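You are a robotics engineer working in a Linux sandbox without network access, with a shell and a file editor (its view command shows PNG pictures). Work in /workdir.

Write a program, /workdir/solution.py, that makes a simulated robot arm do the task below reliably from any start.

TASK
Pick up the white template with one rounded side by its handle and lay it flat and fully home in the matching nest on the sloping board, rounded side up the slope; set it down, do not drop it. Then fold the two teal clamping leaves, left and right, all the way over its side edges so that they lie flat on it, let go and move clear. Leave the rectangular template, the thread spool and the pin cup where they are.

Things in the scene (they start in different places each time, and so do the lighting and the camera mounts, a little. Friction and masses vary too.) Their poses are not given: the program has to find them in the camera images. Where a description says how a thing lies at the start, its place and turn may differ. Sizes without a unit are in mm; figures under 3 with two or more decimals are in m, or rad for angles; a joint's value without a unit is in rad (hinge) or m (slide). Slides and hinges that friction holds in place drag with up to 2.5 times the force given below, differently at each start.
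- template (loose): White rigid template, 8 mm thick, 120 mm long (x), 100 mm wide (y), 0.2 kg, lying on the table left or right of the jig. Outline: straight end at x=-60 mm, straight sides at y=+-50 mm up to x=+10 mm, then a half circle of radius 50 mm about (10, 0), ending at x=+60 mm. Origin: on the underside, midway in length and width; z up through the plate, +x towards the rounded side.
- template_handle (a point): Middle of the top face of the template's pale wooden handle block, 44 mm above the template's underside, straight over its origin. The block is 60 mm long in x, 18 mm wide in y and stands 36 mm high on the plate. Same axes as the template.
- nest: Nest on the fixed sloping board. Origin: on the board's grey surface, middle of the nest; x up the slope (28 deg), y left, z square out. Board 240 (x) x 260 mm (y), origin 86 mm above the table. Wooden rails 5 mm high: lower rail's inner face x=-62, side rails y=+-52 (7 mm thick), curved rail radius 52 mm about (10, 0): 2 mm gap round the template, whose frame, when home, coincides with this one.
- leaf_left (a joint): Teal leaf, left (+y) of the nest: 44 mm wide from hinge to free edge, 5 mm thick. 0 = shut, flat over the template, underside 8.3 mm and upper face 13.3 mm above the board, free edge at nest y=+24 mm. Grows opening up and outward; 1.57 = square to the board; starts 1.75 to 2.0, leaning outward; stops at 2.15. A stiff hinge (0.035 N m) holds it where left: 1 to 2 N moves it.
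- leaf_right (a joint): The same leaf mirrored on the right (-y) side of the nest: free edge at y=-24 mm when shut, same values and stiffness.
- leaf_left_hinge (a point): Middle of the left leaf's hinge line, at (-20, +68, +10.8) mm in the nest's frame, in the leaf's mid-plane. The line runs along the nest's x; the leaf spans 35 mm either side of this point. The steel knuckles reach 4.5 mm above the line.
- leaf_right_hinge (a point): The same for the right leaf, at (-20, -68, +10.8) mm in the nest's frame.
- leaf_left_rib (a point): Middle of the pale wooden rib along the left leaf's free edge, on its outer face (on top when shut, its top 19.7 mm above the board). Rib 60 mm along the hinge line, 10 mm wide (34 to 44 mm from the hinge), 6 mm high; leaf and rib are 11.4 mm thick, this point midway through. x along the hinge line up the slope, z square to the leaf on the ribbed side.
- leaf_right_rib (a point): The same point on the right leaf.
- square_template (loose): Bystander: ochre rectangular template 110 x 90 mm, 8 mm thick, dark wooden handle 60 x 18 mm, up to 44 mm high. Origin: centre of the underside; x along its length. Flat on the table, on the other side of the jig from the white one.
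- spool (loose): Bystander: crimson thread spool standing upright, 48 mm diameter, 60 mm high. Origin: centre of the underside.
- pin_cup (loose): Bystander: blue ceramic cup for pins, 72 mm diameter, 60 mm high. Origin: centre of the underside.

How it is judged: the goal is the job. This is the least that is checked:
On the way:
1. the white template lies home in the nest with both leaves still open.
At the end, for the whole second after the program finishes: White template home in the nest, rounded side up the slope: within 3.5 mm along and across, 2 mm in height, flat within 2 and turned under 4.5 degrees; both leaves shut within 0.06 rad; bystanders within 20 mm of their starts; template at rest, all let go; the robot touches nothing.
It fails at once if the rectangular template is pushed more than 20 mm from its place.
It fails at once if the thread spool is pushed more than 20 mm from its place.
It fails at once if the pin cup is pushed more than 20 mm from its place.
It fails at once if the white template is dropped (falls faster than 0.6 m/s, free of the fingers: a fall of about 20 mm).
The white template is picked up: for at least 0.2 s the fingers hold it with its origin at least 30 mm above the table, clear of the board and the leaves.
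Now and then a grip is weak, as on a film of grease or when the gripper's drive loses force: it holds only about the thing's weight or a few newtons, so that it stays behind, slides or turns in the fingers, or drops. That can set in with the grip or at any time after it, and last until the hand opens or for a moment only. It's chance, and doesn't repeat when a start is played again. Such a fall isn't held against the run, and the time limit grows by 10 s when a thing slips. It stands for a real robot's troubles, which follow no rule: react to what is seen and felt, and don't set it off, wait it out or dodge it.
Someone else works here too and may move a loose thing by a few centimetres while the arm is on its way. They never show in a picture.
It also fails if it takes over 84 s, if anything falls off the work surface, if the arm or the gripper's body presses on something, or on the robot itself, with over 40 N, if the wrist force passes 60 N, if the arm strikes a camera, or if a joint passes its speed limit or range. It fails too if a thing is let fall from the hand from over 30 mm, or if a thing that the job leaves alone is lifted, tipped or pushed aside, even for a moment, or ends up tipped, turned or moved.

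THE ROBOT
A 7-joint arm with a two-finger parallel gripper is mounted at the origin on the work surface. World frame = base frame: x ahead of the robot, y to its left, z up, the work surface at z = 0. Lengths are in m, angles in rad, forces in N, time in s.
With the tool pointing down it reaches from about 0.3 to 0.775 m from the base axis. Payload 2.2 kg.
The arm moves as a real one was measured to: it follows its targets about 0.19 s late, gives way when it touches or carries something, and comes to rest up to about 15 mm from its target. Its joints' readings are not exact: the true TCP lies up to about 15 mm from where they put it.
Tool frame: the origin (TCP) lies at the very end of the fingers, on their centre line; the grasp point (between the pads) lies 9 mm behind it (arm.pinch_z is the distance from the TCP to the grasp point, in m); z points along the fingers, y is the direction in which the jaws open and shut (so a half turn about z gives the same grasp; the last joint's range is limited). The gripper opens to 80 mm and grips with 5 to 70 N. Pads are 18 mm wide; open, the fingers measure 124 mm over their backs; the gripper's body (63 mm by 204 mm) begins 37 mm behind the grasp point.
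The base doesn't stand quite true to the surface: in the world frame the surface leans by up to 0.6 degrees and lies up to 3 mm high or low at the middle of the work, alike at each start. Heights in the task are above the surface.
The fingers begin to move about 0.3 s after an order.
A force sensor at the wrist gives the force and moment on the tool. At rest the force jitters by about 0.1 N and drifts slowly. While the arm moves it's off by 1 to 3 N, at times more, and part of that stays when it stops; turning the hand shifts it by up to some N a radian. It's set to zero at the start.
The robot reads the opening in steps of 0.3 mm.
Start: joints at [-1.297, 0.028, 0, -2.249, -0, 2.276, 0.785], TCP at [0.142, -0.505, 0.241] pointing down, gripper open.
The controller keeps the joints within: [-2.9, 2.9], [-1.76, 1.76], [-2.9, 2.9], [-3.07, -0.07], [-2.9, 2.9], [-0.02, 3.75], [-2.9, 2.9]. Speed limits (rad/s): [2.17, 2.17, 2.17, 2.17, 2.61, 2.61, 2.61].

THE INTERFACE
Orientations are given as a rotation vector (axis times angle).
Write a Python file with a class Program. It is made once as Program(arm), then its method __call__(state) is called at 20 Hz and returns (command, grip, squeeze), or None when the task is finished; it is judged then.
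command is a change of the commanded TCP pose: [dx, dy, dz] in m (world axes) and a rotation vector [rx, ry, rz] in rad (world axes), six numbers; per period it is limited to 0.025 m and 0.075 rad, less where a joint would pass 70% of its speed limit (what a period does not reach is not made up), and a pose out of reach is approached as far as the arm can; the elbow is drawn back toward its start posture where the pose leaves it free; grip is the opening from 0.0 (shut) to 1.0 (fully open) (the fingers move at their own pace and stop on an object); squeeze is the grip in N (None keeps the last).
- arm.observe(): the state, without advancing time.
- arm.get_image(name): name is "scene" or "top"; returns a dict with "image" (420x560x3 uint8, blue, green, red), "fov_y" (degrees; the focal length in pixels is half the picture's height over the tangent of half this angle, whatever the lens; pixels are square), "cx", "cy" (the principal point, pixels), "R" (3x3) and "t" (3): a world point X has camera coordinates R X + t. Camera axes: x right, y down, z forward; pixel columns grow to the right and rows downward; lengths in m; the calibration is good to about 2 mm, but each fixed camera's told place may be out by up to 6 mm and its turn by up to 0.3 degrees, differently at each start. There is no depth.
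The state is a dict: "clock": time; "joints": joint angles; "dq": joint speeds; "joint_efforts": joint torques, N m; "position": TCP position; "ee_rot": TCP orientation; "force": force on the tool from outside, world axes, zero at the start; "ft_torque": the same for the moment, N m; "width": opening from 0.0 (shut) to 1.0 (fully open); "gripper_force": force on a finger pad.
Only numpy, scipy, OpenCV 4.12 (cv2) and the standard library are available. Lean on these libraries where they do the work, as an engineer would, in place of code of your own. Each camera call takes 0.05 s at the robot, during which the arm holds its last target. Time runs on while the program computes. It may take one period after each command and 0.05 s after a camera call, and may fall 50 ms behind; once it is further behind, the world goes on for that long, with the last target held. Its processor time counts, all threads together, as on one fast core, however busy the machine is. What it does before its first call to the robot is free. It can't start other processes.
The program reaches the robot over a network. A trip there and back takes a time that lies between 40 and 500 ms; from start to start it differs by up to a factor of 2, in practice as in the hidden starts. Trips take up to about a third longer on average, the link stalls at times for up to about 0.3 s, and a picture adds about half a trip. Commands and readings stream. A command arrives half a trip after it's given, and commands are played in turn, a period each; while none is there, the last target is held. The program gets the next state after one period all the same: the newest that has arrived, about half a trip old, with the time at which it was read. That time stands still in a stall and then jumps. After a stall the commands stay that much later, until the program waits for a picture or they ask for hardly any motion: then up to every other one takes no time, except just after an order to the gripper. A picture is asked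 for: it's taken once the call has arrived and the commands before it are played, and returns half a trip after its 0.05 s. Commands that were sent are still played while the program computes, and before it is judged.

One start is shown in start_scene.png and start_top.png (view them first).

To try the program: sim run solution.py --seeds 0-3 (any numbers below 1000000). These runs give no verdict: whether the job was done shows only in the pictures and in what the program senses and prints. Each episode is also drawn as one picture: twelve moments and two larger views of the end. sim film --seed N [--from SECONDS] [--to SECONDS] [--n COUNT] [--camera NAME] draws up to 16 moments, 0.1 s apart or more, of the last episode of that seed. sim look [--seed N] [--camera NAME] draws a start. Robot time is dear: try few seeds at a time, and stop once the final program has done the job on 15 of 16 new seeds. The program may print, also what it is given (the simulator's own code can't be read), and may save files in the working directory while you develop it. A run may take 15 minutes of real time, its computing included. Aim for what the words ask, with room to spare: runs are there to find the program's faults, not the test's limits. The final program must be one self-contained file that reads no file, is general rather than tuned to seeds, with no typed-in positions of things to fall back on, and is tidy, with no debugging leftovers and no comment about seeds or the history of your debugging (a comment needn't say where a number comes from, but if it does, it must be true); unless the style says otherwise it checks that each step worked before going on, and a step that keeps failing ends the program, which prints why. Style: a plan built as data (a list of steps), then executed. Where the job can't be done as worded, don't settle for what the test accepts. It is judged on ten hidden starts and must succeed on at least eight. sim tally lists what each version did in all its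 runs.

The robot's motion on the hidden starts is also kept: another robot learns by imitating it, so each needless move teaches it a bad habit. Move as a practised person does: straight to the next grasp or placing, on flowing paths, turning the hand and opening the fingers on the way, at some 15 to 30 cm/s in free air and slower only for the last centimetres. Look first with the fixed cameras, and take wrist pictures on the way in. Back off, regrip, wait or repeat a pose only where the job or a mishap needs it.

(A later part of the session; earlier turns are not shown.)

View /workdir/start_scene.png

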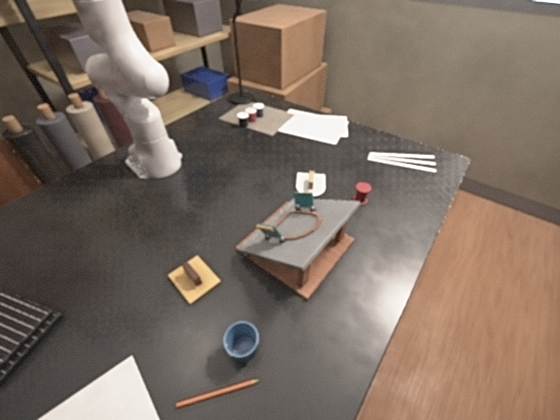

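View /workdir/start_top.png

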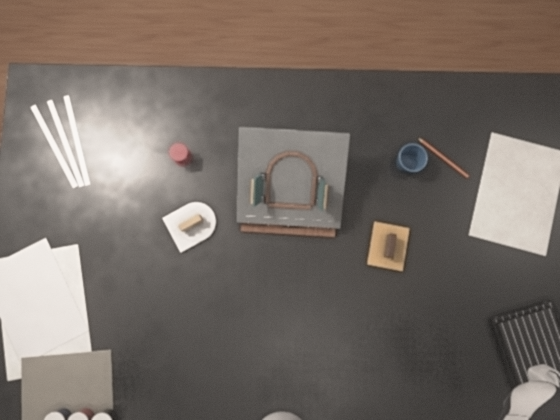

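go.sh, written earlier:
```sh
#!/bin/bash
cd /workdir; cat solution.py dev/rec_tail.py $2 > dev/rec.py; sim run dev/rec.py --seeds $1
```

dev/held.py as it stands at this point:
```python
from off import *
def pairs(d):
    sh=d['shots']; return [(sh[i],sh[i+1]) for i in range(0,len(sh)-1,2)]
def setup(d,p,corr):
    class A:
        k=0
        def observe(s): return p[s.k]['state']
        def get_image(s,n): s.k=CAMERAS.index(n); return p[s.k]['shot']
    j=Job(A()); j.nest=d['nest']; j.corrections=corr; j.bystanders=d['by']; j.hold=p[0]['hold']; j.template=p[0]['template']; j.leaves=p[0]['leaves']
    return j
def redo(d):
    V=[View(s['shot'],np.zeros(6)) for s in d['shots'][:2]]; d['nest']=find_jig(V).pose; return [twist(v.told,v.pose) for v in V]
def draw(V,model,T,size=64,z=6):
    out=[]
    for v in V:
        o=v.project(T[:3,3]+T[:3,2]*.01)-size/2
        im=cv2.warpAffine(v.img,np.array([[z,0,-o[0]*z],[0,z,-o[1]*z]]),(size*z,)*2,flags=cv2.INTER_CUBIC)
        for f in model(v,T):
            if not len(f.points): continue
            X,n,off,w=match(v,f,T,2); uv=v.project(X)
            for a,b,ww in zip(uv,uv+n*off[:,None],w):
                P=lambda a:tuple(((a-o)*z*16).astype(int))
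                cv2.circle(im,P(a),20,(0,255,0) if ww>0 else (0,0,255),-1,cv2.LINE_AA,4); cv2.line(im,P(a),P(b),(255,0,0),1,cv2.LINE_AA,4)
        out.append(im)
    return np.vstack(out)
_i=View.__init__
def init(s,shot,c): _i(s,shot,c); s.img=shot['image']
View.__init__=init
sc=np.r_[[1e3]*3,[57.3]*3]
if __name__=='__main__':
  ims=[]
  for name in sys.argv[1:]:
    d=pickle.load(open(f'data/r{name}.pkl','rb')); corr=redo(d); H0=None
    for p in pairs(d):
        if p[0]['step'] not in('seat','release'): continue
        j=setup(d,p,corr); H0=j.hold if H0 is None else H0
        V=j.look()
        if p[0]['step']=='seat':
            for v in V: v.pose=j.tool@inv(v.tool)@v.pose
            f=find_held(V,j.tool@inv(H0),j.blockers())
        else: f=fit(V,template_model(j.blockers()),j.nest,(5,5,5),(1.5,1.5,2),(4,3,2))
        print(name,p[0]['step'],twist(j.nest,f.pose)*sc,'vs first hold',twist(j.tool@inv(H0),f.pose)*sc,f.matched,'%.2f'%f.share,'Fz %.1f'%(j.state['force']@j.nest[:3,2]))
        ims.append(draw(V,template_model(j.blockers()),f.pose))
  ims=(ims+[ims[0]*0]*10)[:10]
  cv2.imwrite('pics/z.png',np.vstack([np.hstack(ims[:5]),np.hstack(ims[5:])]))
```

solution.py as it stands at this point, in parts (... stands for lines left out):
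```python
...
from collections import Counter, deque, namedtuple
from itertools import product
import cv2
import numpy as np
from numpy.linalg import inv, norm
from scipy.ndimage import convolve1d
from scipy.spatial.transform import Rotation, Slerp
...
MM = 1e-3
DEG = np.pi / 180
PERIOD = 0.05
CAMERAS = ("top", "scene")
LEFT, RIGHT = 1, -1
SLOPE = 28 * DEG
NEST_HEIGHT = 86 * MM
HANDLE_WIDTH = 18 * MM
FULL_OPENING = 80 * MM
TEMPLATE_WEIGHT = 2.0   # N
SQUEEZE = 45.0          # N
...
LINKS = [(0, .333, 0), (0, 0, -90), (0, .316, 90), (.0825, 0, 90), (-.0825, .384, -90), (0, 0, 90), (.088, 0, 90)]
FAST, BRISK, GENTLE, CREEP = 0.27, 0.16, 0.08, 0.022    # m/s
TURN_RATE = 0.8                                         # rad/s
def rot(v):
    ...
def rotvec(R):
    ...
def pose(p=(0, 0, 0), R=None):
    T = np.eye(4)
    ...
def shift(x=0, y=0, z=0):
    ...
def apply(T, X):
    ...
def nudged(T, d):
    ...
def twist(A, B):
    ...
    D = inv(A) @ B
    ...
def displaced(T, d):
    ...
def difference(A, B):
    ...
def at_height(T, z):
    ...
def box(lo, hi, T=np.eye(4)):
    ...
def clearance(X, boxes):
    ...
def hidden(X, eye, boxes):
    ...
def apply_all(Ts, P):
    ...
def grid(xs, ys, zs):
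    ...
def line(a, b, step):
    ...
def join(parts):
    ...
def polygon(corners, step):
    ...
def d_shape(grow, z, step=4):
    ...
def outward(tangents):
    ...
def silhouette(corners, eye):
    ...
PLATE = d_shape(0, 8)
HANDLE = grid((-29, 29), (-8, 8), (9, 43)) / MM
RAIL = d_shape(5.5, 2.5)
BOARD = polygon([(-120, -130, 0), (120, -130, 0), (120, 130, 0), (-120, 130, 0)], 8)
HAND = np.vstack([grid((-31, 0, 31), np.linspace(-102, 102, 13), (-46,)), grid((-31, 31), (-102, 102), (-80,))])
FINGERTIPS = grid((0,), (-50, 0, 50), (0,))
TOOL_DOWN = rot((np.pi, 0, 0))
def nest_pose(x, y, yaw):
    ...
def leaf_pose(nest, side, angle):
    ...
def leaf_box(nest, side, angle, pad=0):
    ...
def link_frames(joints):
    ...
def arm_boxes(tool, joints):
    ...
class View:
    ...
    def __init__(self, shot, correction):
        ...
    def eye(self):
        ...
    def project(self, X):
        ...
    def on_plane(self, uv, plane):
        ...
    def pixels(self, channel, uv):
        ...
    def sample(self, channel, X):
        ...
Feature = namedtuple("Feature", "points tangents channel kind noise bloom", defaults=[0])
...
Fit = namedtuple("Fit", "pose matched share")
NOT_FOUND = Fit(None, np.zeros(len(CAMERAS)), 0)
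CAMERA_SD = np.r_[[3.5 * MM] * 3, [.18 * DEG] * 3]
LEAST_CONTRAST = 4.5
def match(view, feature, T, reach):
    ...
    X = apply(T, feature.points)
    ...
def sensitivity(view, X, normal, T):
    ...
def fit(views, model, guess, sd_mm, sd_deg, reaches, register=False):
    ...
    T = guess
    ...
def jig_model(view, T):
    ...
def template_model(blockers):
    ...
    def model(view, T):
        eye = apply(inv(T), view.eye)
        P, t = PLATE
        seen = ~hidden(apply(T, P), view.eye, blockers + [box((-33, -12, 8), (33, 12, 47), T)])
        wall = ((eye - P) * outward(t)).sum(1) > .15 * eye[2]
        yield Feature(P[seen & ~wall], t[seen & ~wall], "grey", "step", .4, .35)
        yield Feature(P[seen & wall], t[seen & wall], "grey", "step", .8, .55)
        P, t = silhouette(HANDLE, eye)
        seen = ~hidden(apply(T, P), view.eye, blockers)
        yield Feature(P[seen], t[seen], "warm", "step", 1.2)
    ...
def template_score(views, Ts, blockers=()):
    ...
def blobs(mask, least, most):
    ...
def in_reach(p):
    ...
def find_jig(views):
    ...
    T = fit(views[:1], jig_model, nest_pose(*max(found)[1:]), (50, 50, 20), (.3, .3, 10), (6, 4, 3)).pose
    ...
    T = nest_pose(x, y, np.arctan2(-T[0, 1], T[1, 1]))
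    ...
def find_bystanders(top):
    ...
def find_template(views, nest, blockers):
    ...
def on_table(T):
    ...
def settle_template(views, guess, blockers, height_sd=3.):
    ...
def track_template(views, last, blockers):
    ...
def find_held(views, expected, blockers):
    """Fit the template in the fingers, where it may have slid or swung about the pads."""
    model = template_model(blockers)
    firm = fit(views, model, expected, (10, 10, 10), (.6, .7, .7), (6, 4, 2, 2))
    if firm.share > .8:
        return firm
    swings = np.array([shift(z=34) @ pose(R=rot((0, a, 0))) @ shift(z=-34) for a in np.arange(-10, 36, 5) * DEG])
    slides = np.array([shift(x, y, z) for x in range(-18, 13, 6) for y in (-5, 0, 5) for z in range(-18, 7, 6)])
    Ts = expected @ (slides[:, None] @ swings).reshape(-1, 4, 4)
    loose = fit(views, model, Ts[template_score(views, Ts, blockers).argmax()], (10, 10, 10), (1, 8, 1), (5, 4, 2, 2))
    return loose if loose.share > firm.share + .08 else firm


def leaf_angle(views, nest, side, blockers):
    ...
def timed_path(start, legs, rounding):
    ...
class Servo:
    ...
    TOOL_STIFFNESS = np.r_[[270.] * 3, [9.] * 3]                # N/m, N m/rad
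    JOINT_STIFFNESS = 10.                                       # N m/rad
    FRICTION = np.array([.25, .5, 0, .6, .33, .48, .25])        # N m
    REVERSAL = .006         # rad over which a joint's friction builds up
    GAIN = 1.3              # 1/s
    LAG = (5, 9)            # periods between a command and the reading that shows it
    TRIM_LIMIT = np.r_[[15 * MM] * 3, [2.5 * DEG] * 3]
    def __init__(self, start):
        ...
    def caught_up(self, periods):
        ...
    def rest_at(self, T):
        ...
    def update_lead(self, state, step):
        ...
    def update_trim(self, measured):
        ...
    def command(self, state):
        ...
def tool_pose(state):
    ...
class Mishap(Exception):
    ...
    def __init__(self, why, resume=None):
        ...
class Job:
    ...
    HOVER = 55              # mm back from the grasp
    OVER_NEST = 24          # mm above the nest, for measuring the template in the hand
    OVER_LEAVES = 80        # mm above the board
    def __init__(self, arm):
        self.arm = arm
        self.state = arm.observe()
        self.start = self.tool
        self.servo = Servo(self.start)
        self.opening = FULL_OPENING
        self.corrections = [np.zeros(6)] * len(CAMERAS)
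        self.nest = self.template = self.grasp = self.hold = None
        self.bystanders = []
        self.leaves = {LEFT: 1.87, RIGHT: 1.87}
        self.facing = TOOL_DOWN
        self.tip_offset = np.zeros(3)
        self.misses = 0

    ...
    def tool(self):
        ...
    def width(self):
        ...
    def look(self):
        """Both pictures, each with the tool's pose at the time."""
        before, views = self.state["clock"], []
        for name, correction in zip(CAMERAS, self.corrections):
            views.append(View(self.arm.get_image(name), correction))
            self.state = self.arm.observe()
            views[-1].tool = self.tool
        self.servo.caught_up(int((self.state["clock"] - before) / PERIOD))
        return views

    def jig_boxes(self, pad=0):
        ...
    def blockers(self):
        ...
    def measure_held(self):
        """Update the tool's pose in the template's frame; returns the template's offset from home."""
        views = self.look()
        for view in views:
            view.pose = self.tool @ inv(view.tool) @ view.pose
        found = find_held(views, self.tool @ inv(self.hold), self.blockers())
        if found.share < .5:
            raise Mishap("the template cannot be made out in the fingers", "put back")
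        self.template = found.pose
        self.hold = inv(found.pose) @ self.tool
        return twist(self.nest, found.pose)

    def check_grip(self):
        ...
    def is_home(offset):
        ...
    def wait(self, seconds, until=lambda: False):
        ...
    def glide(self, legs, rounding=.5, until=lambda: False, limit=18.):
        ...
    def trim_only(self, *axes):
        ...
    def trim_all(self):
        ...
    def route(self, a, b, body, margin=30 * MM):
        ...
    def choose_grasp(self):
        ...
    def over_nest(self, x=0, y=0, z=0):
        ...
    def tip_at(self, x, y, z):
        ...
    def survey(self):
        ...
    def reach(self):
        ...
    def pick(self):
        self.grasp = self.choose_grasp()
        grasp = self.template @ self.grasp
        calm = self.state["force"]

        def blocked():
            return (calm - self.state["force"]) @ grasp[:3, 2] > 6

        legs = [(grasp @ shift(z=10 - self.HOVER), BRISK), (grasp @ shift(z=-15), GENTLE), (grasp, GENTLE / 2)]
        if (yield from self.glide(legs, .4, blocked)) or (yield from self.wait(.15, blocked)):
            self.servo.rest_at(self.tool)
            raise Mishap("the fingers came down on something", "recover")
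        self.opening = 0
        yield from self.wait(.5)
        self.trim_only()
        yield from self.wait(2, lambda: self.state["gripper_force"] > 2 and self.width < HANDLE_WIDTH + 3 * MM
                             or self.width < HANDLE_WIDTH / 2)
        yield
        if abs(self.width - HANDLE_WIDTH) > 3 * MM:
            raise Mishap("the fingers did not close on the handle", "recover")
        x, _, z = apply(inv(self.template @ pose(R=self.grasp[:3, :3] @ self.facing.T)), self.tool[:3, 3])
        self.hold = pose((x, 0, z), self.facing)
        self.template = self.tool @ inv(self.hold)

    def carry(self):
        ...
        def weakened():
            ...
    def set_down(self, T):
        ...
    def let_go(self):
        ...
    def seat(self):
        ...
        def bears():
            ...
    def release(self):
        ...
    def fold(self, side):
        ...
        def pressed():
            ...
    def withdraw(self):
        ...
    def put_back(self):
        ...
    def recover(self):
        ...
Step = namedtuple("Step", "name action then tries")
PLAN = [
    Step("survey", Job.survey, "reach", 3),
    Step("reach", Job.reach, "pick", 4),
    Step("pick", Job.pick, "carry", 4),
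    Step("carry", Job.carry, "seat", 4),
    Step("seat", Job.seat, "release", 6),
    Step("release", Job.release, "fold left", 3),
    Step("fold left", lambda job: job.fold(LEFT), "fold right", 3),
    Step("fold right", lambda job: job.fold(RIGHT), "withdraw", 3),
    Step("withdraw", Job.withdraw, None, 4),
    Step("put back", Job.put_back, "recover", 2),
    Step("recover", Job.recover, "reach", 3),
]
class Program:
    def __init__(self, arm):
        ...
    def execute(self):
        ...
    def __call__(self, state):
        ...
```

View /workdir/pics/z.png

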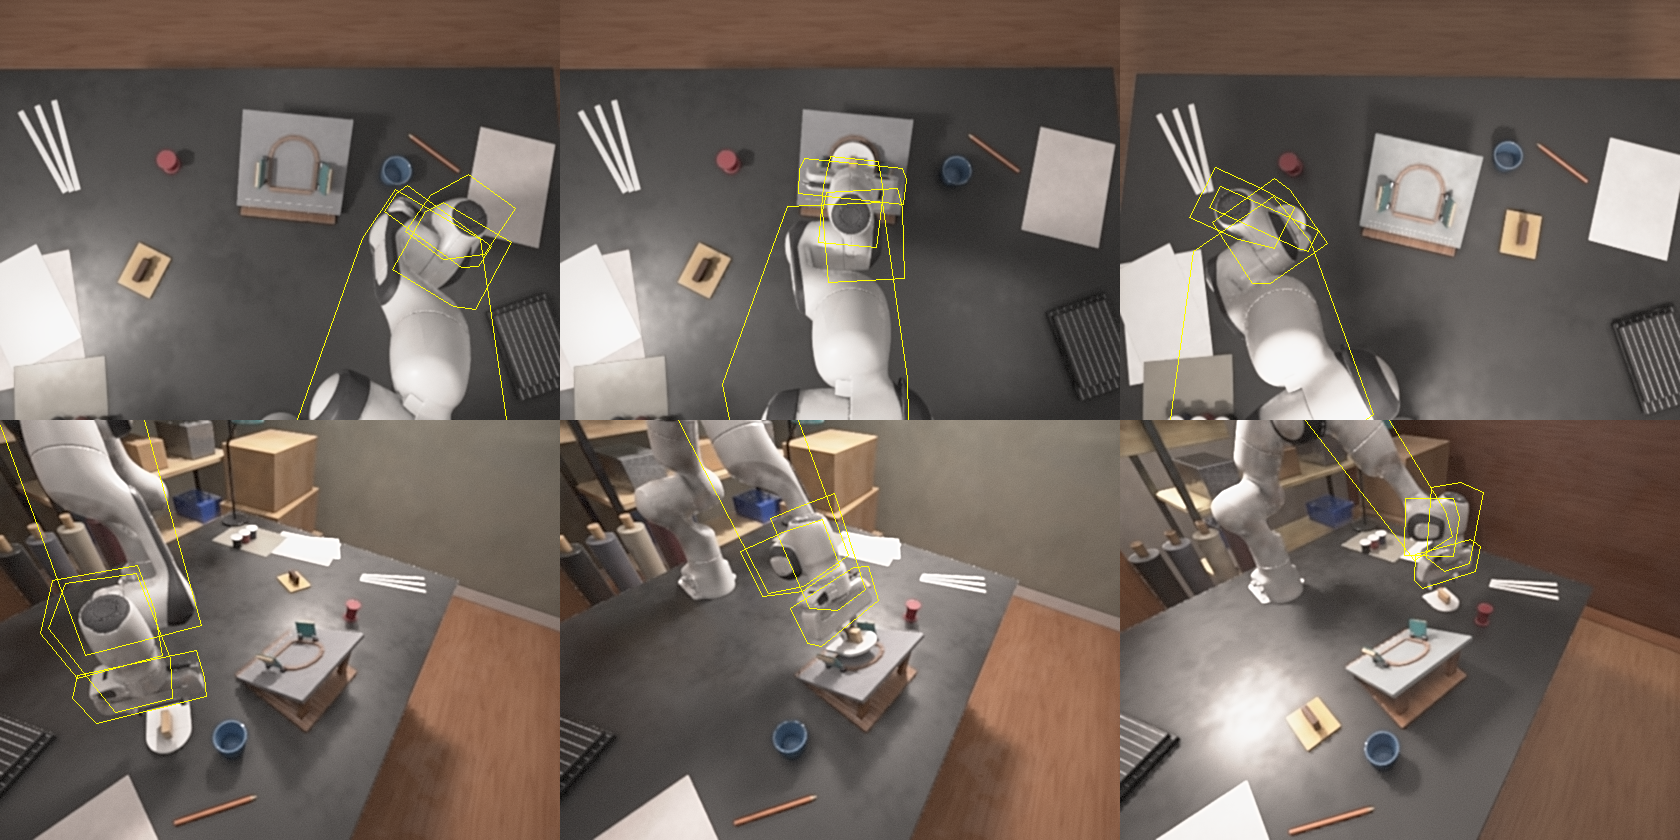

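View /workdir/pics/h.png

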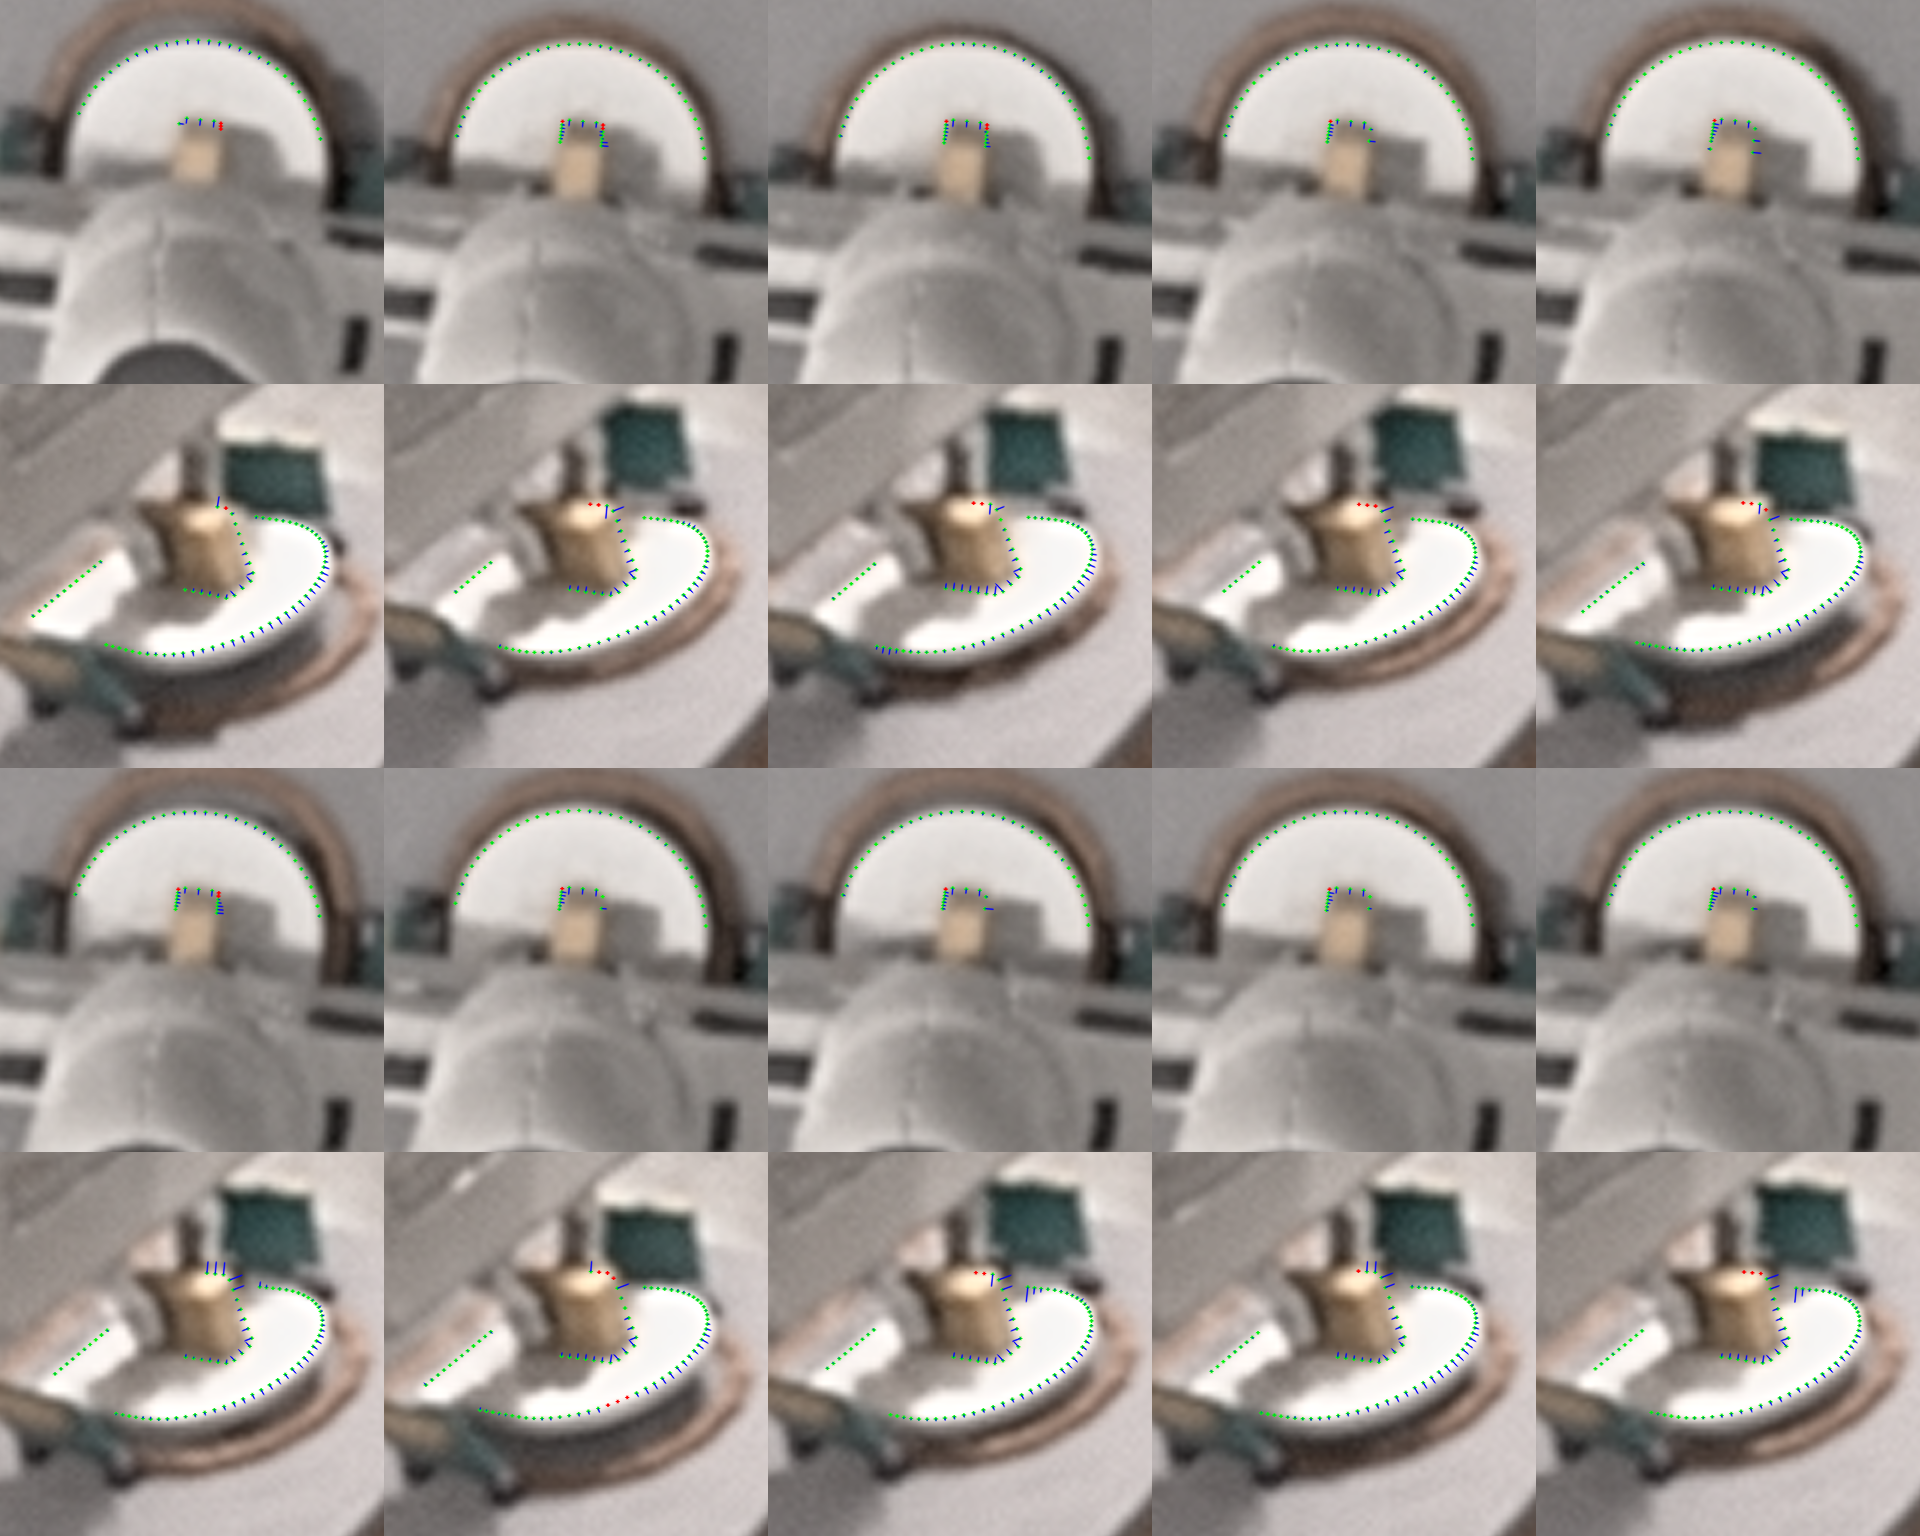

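```bash
cd /workdir; cat > dev/ed.py <<'E'
s=open('/workdir/solution.py').read()
def rep(a,b):
    global s
    assert s.count(a)>=1,a
    s=s.replace(a,b)
def between(a,b,new):
    global s
    i=s.index(a); j=s.index(b,i); s=s[:i]+new+s[j:]
def save(): open('/workdir/solution.py','w').write(s)
E
python3 - <<'E'
import sys; sys.path.insert(0,'dev')
from ed import *
rep('''"grey", "step", .8, .55)''','''"grey", "step", 1.5, .6)''')
rep('''"warm", "step", 1.2)''','''"warm", "step", 1.8)''')
rep('''"""Fit the template in the fingers, where it may have slid or swung about the pads."""''','''"""Fit the template in the fingers; returns the fit and whether it has slid or swung about the pads."""''')
rep("(.6, .7, .7), (6, 4, 2, 2))\n    if firm.share > .8:\n        return firm\n","(.25, .25, .5), (6, 4, 2, 2))\n    if firm.share > .72:\n        return firm, False\n")
rep("return loose if loose.share > firm.share + .08 else firm","return (loose, True) if loose.share > firm.share + .15 else (firm, False)")
rep("found = find_held(views, self.tool @ inv(self.hold), self.blockers())","found, slipped = find_held(views, self.tool @ inv(self.gripped), self.blockers())")
rep('''        self.hold = inv(found.pose) @ self.tool
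''','''        self.hold = inv(found.pose) @ self.tool
        if slipped:
            self.gripped = self.hold
''')
rep("self.grasp = self.hold = None","self.grasp = self.gripped = self.hold = None")
between("        x, _, z = apply(inv(self.template @","        self.template = self.tool @ inv(self.hold)",'''        d = twist(self.template @ pose(R=self.grasp[:3, :3]), self.tool)
        self.hold = self.gripped = nudged(pose(R=self.facing), d * (1, 0, 1, 0, 1, 0))
''')
between("        before, views = self.state","        self.servo.caught_up(int",'''        before, views = self.state["clock"], []
        for name, correction in reversed(list(zip(CAMERAS, self.corrections))):
            views.insert(0, View(self.arm.get_image(name), correction))
            self.state = self.arm.observe()
            views[0].tool = self.tool
''')
rep('''"""Both pictures, each with the tool's pose at the time."""''','''"""Both pictures, each with the tool's pose at the time; the top one last, when the arm is stillest."""''')
save()
E
python3 - <<'E'
s=open('/workdir/dev/held.py').read()
s=s.replace("return [(sh[i],sh[i+1]) for","return [sorted((sh[i],sh[i+1]),key=lambda x:x['name']!='top') for").replace("for s in d['shots'][:2]]","for s in pairs(d)[0]]").replace("j.blockers())\n        else","j.blockers())[0]\n        else").replace('pics/z.png','pics/h.png')
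open('/workdir/dev/held.py','w').write(s)
E
python3 dev/held.py 6011; dev/go.sh 4-5
```

```text
6011 seat [-4.3 -3.  27.5 -0.9  0.2 -0.3] vs first hold [-3.6  1.1  1.4 -0.1  0.1 -0.2] [35. 52.] 0.75 Fz -1.5
6011 seat [ 2.4 -2.2  5.8 -1.5 -3.1  0.7] vs first hold [-2.2  0.   0.9 -0.   0.1 -0. ] [45. 53.] 0.83 Fz 4.2
6011 seat [ 6.7 -2.3  8.9 -1.6 -3.7  0.8] vs first hold [-3.  -0.1 -0.   0.   0.  -0. ] [43. 46.] 0.75 Fz -1.5
6011 seat [-1.5 -2.3  5.9 -2.1 -2.9  0.7] vs first hold [-2.6  0.   0.8 -0.   0.1 -0. ] [46. 49.] 0.81 Fz 4.8
6011 seat [ 2.2 -1.4 19.2 -2.2 -3.3  0.6] vs first hold [-2.  -0.2  0.6 -0.1  0.2 -0.1] [47. 53.] 0.80 Fz -1.7
6011 seat [-8.6  1.8 10.4 -1.8 -2.3  0.9] vs first hold [-3.3 -0.3  1.3  0.   0.1 -0.1] [43. 48.] 0.77 Fz 4.4
6011 seat [-1.5  2.9 18.9 -1.7 -2.7  0.9] vs first hold [-2.1 -0.3  0.3 -0.   0.  -0.1] [46. 55.] 0.80 Fz -1.4
6011 seat [-5.3 -1.7 10.2 -2.3 -2.5  1.3] vs first hold [-3.2  0.2  1.4 -0.1  0.2 -0. ] [43. 43.] 0.74 Fz 6.6
6011 seat [ 0.  -1.7 13.3 -2.3 -3.2  1.4] vs first hold [-3.1  0.2  0.9  0.1 -0.  -0. ] [46. 48.] 0.78 Fz -1.8
6011 seat [-3.7 -1.7 11.  -2.9 -2.7  1.3] vs first hold [-2.6  0.   1.1 -0.1  0.1 -0. ] [46. 42.] 0.73 Fz 3.7
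6011 seat [-0.8 -2.4 19.1 -2.9 -3.2  1.4] vs first hold [-2.1 -0.4  1.1  0.   0.1  0. ] [47. 45.] 0.74 Fz -1.6
6011 seat [-7.6  0.4 10.9 -2.9 -2.5  1.3] vs first hold [-3.4 -0.3  1.5 -0.1  0.1 -0. ] [44. 44.] 0.75 Fz 4.7
seed 4: ran (22.39 s, 0.06 s of it while the program computed)
  peaks (forces smoothed over 0.04 s; joint_speed as a share of its limit): {'wrist_N': 40.25, 'joint_speed': 0.71}
  printed:
       0.0 None/find_jig [-0.  0.  0. -0.  0.  0.] n=[151.  98.] 0.97
       0.0 None/settle_template [525.2 309.8   3.8  -0.2   0.4 -23.7] n=[126.  81.] 0.78
       4.7 reach/settle_template [524.2 307.4   3.9  -0.1   0.4 -24.2] n=[  0. 101.] 0.84
       10.7 carry/find_held [ 2.9 -3.5 23.1 -0.1  0.1 -0. ] n=[51. 62.] 0.81
       12.6 seat/find_held [-0.8 -0.5  0.5 -0.1 -0.1  0.1] n=[49. 72.] 0.94
       13.5 release/release [-3.4  0.1 -0.2 -0.   0.3  0.1] n=[45. 64.] 0.92
    Done: the template is home and both leaves are shut.
       20.7 withdraw/withdraw [-3.   2.2  0.2 -0.   0.2 -0.4] n=[70. 54.] 0.86
    id 7070 leaves {1: -0.08, -1: 0.05} grasp [ 0.  0. 25.] hold [-0.4  2.  21.2]
seed 5: ran (21.06 s, 0.11 s of it while the program computed)
  peaks (forces smoothed over 0.04 s; joint_speed as a share of its limit): {'wrist_N': 19.3, 'joint_speed': 0.67}
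  printed:
       0.0 None/find_jig [ 0.  0.  0.  0. -0. -0.] n=[151.  96.] 0.99
       0.0 None/settle_template [ 497.6 -348.6   -0.7   -0.1    0.3  -38.1] n=[132. 130.] 0.95
       3.0 reach/settle_template [ 498.6 -349.1   -0.7   -0.1    0.3  -37.6] n=[ 0. 92.] 0.93
       9.1 carry/find_held [ 1.7  0.1 27.4 -0.1  0.2 -0.3] n=[38. 63.] 0.79
       10.9 seat/find_held [ 0.2  1.   0.9  0.2 -0.3  0.4] n=[38. 59.] 0.93
       11.8 release/release [-2.5  1.6  1.7  0.5  0.2 -0. ] n=[35. 56.] 0.93
    Done: the template is home and both leaves are shut.
       19.2 withdraw/withdraw [-2.4  1.6  1.3  0.6 -0.3 -0.1] n=[63. 58.] 0.83
    id 6853 leaves {1: -0.1, -1: -0.03} grasp [ 0.  0. 25.] hold [ 1.9 -1.  21.2]
seed 4 drawn, picture: /workdir/pics/film_20_4.png
seed 5 drawn, picture: /workdir/pics/film_20_5.png
2 run
```

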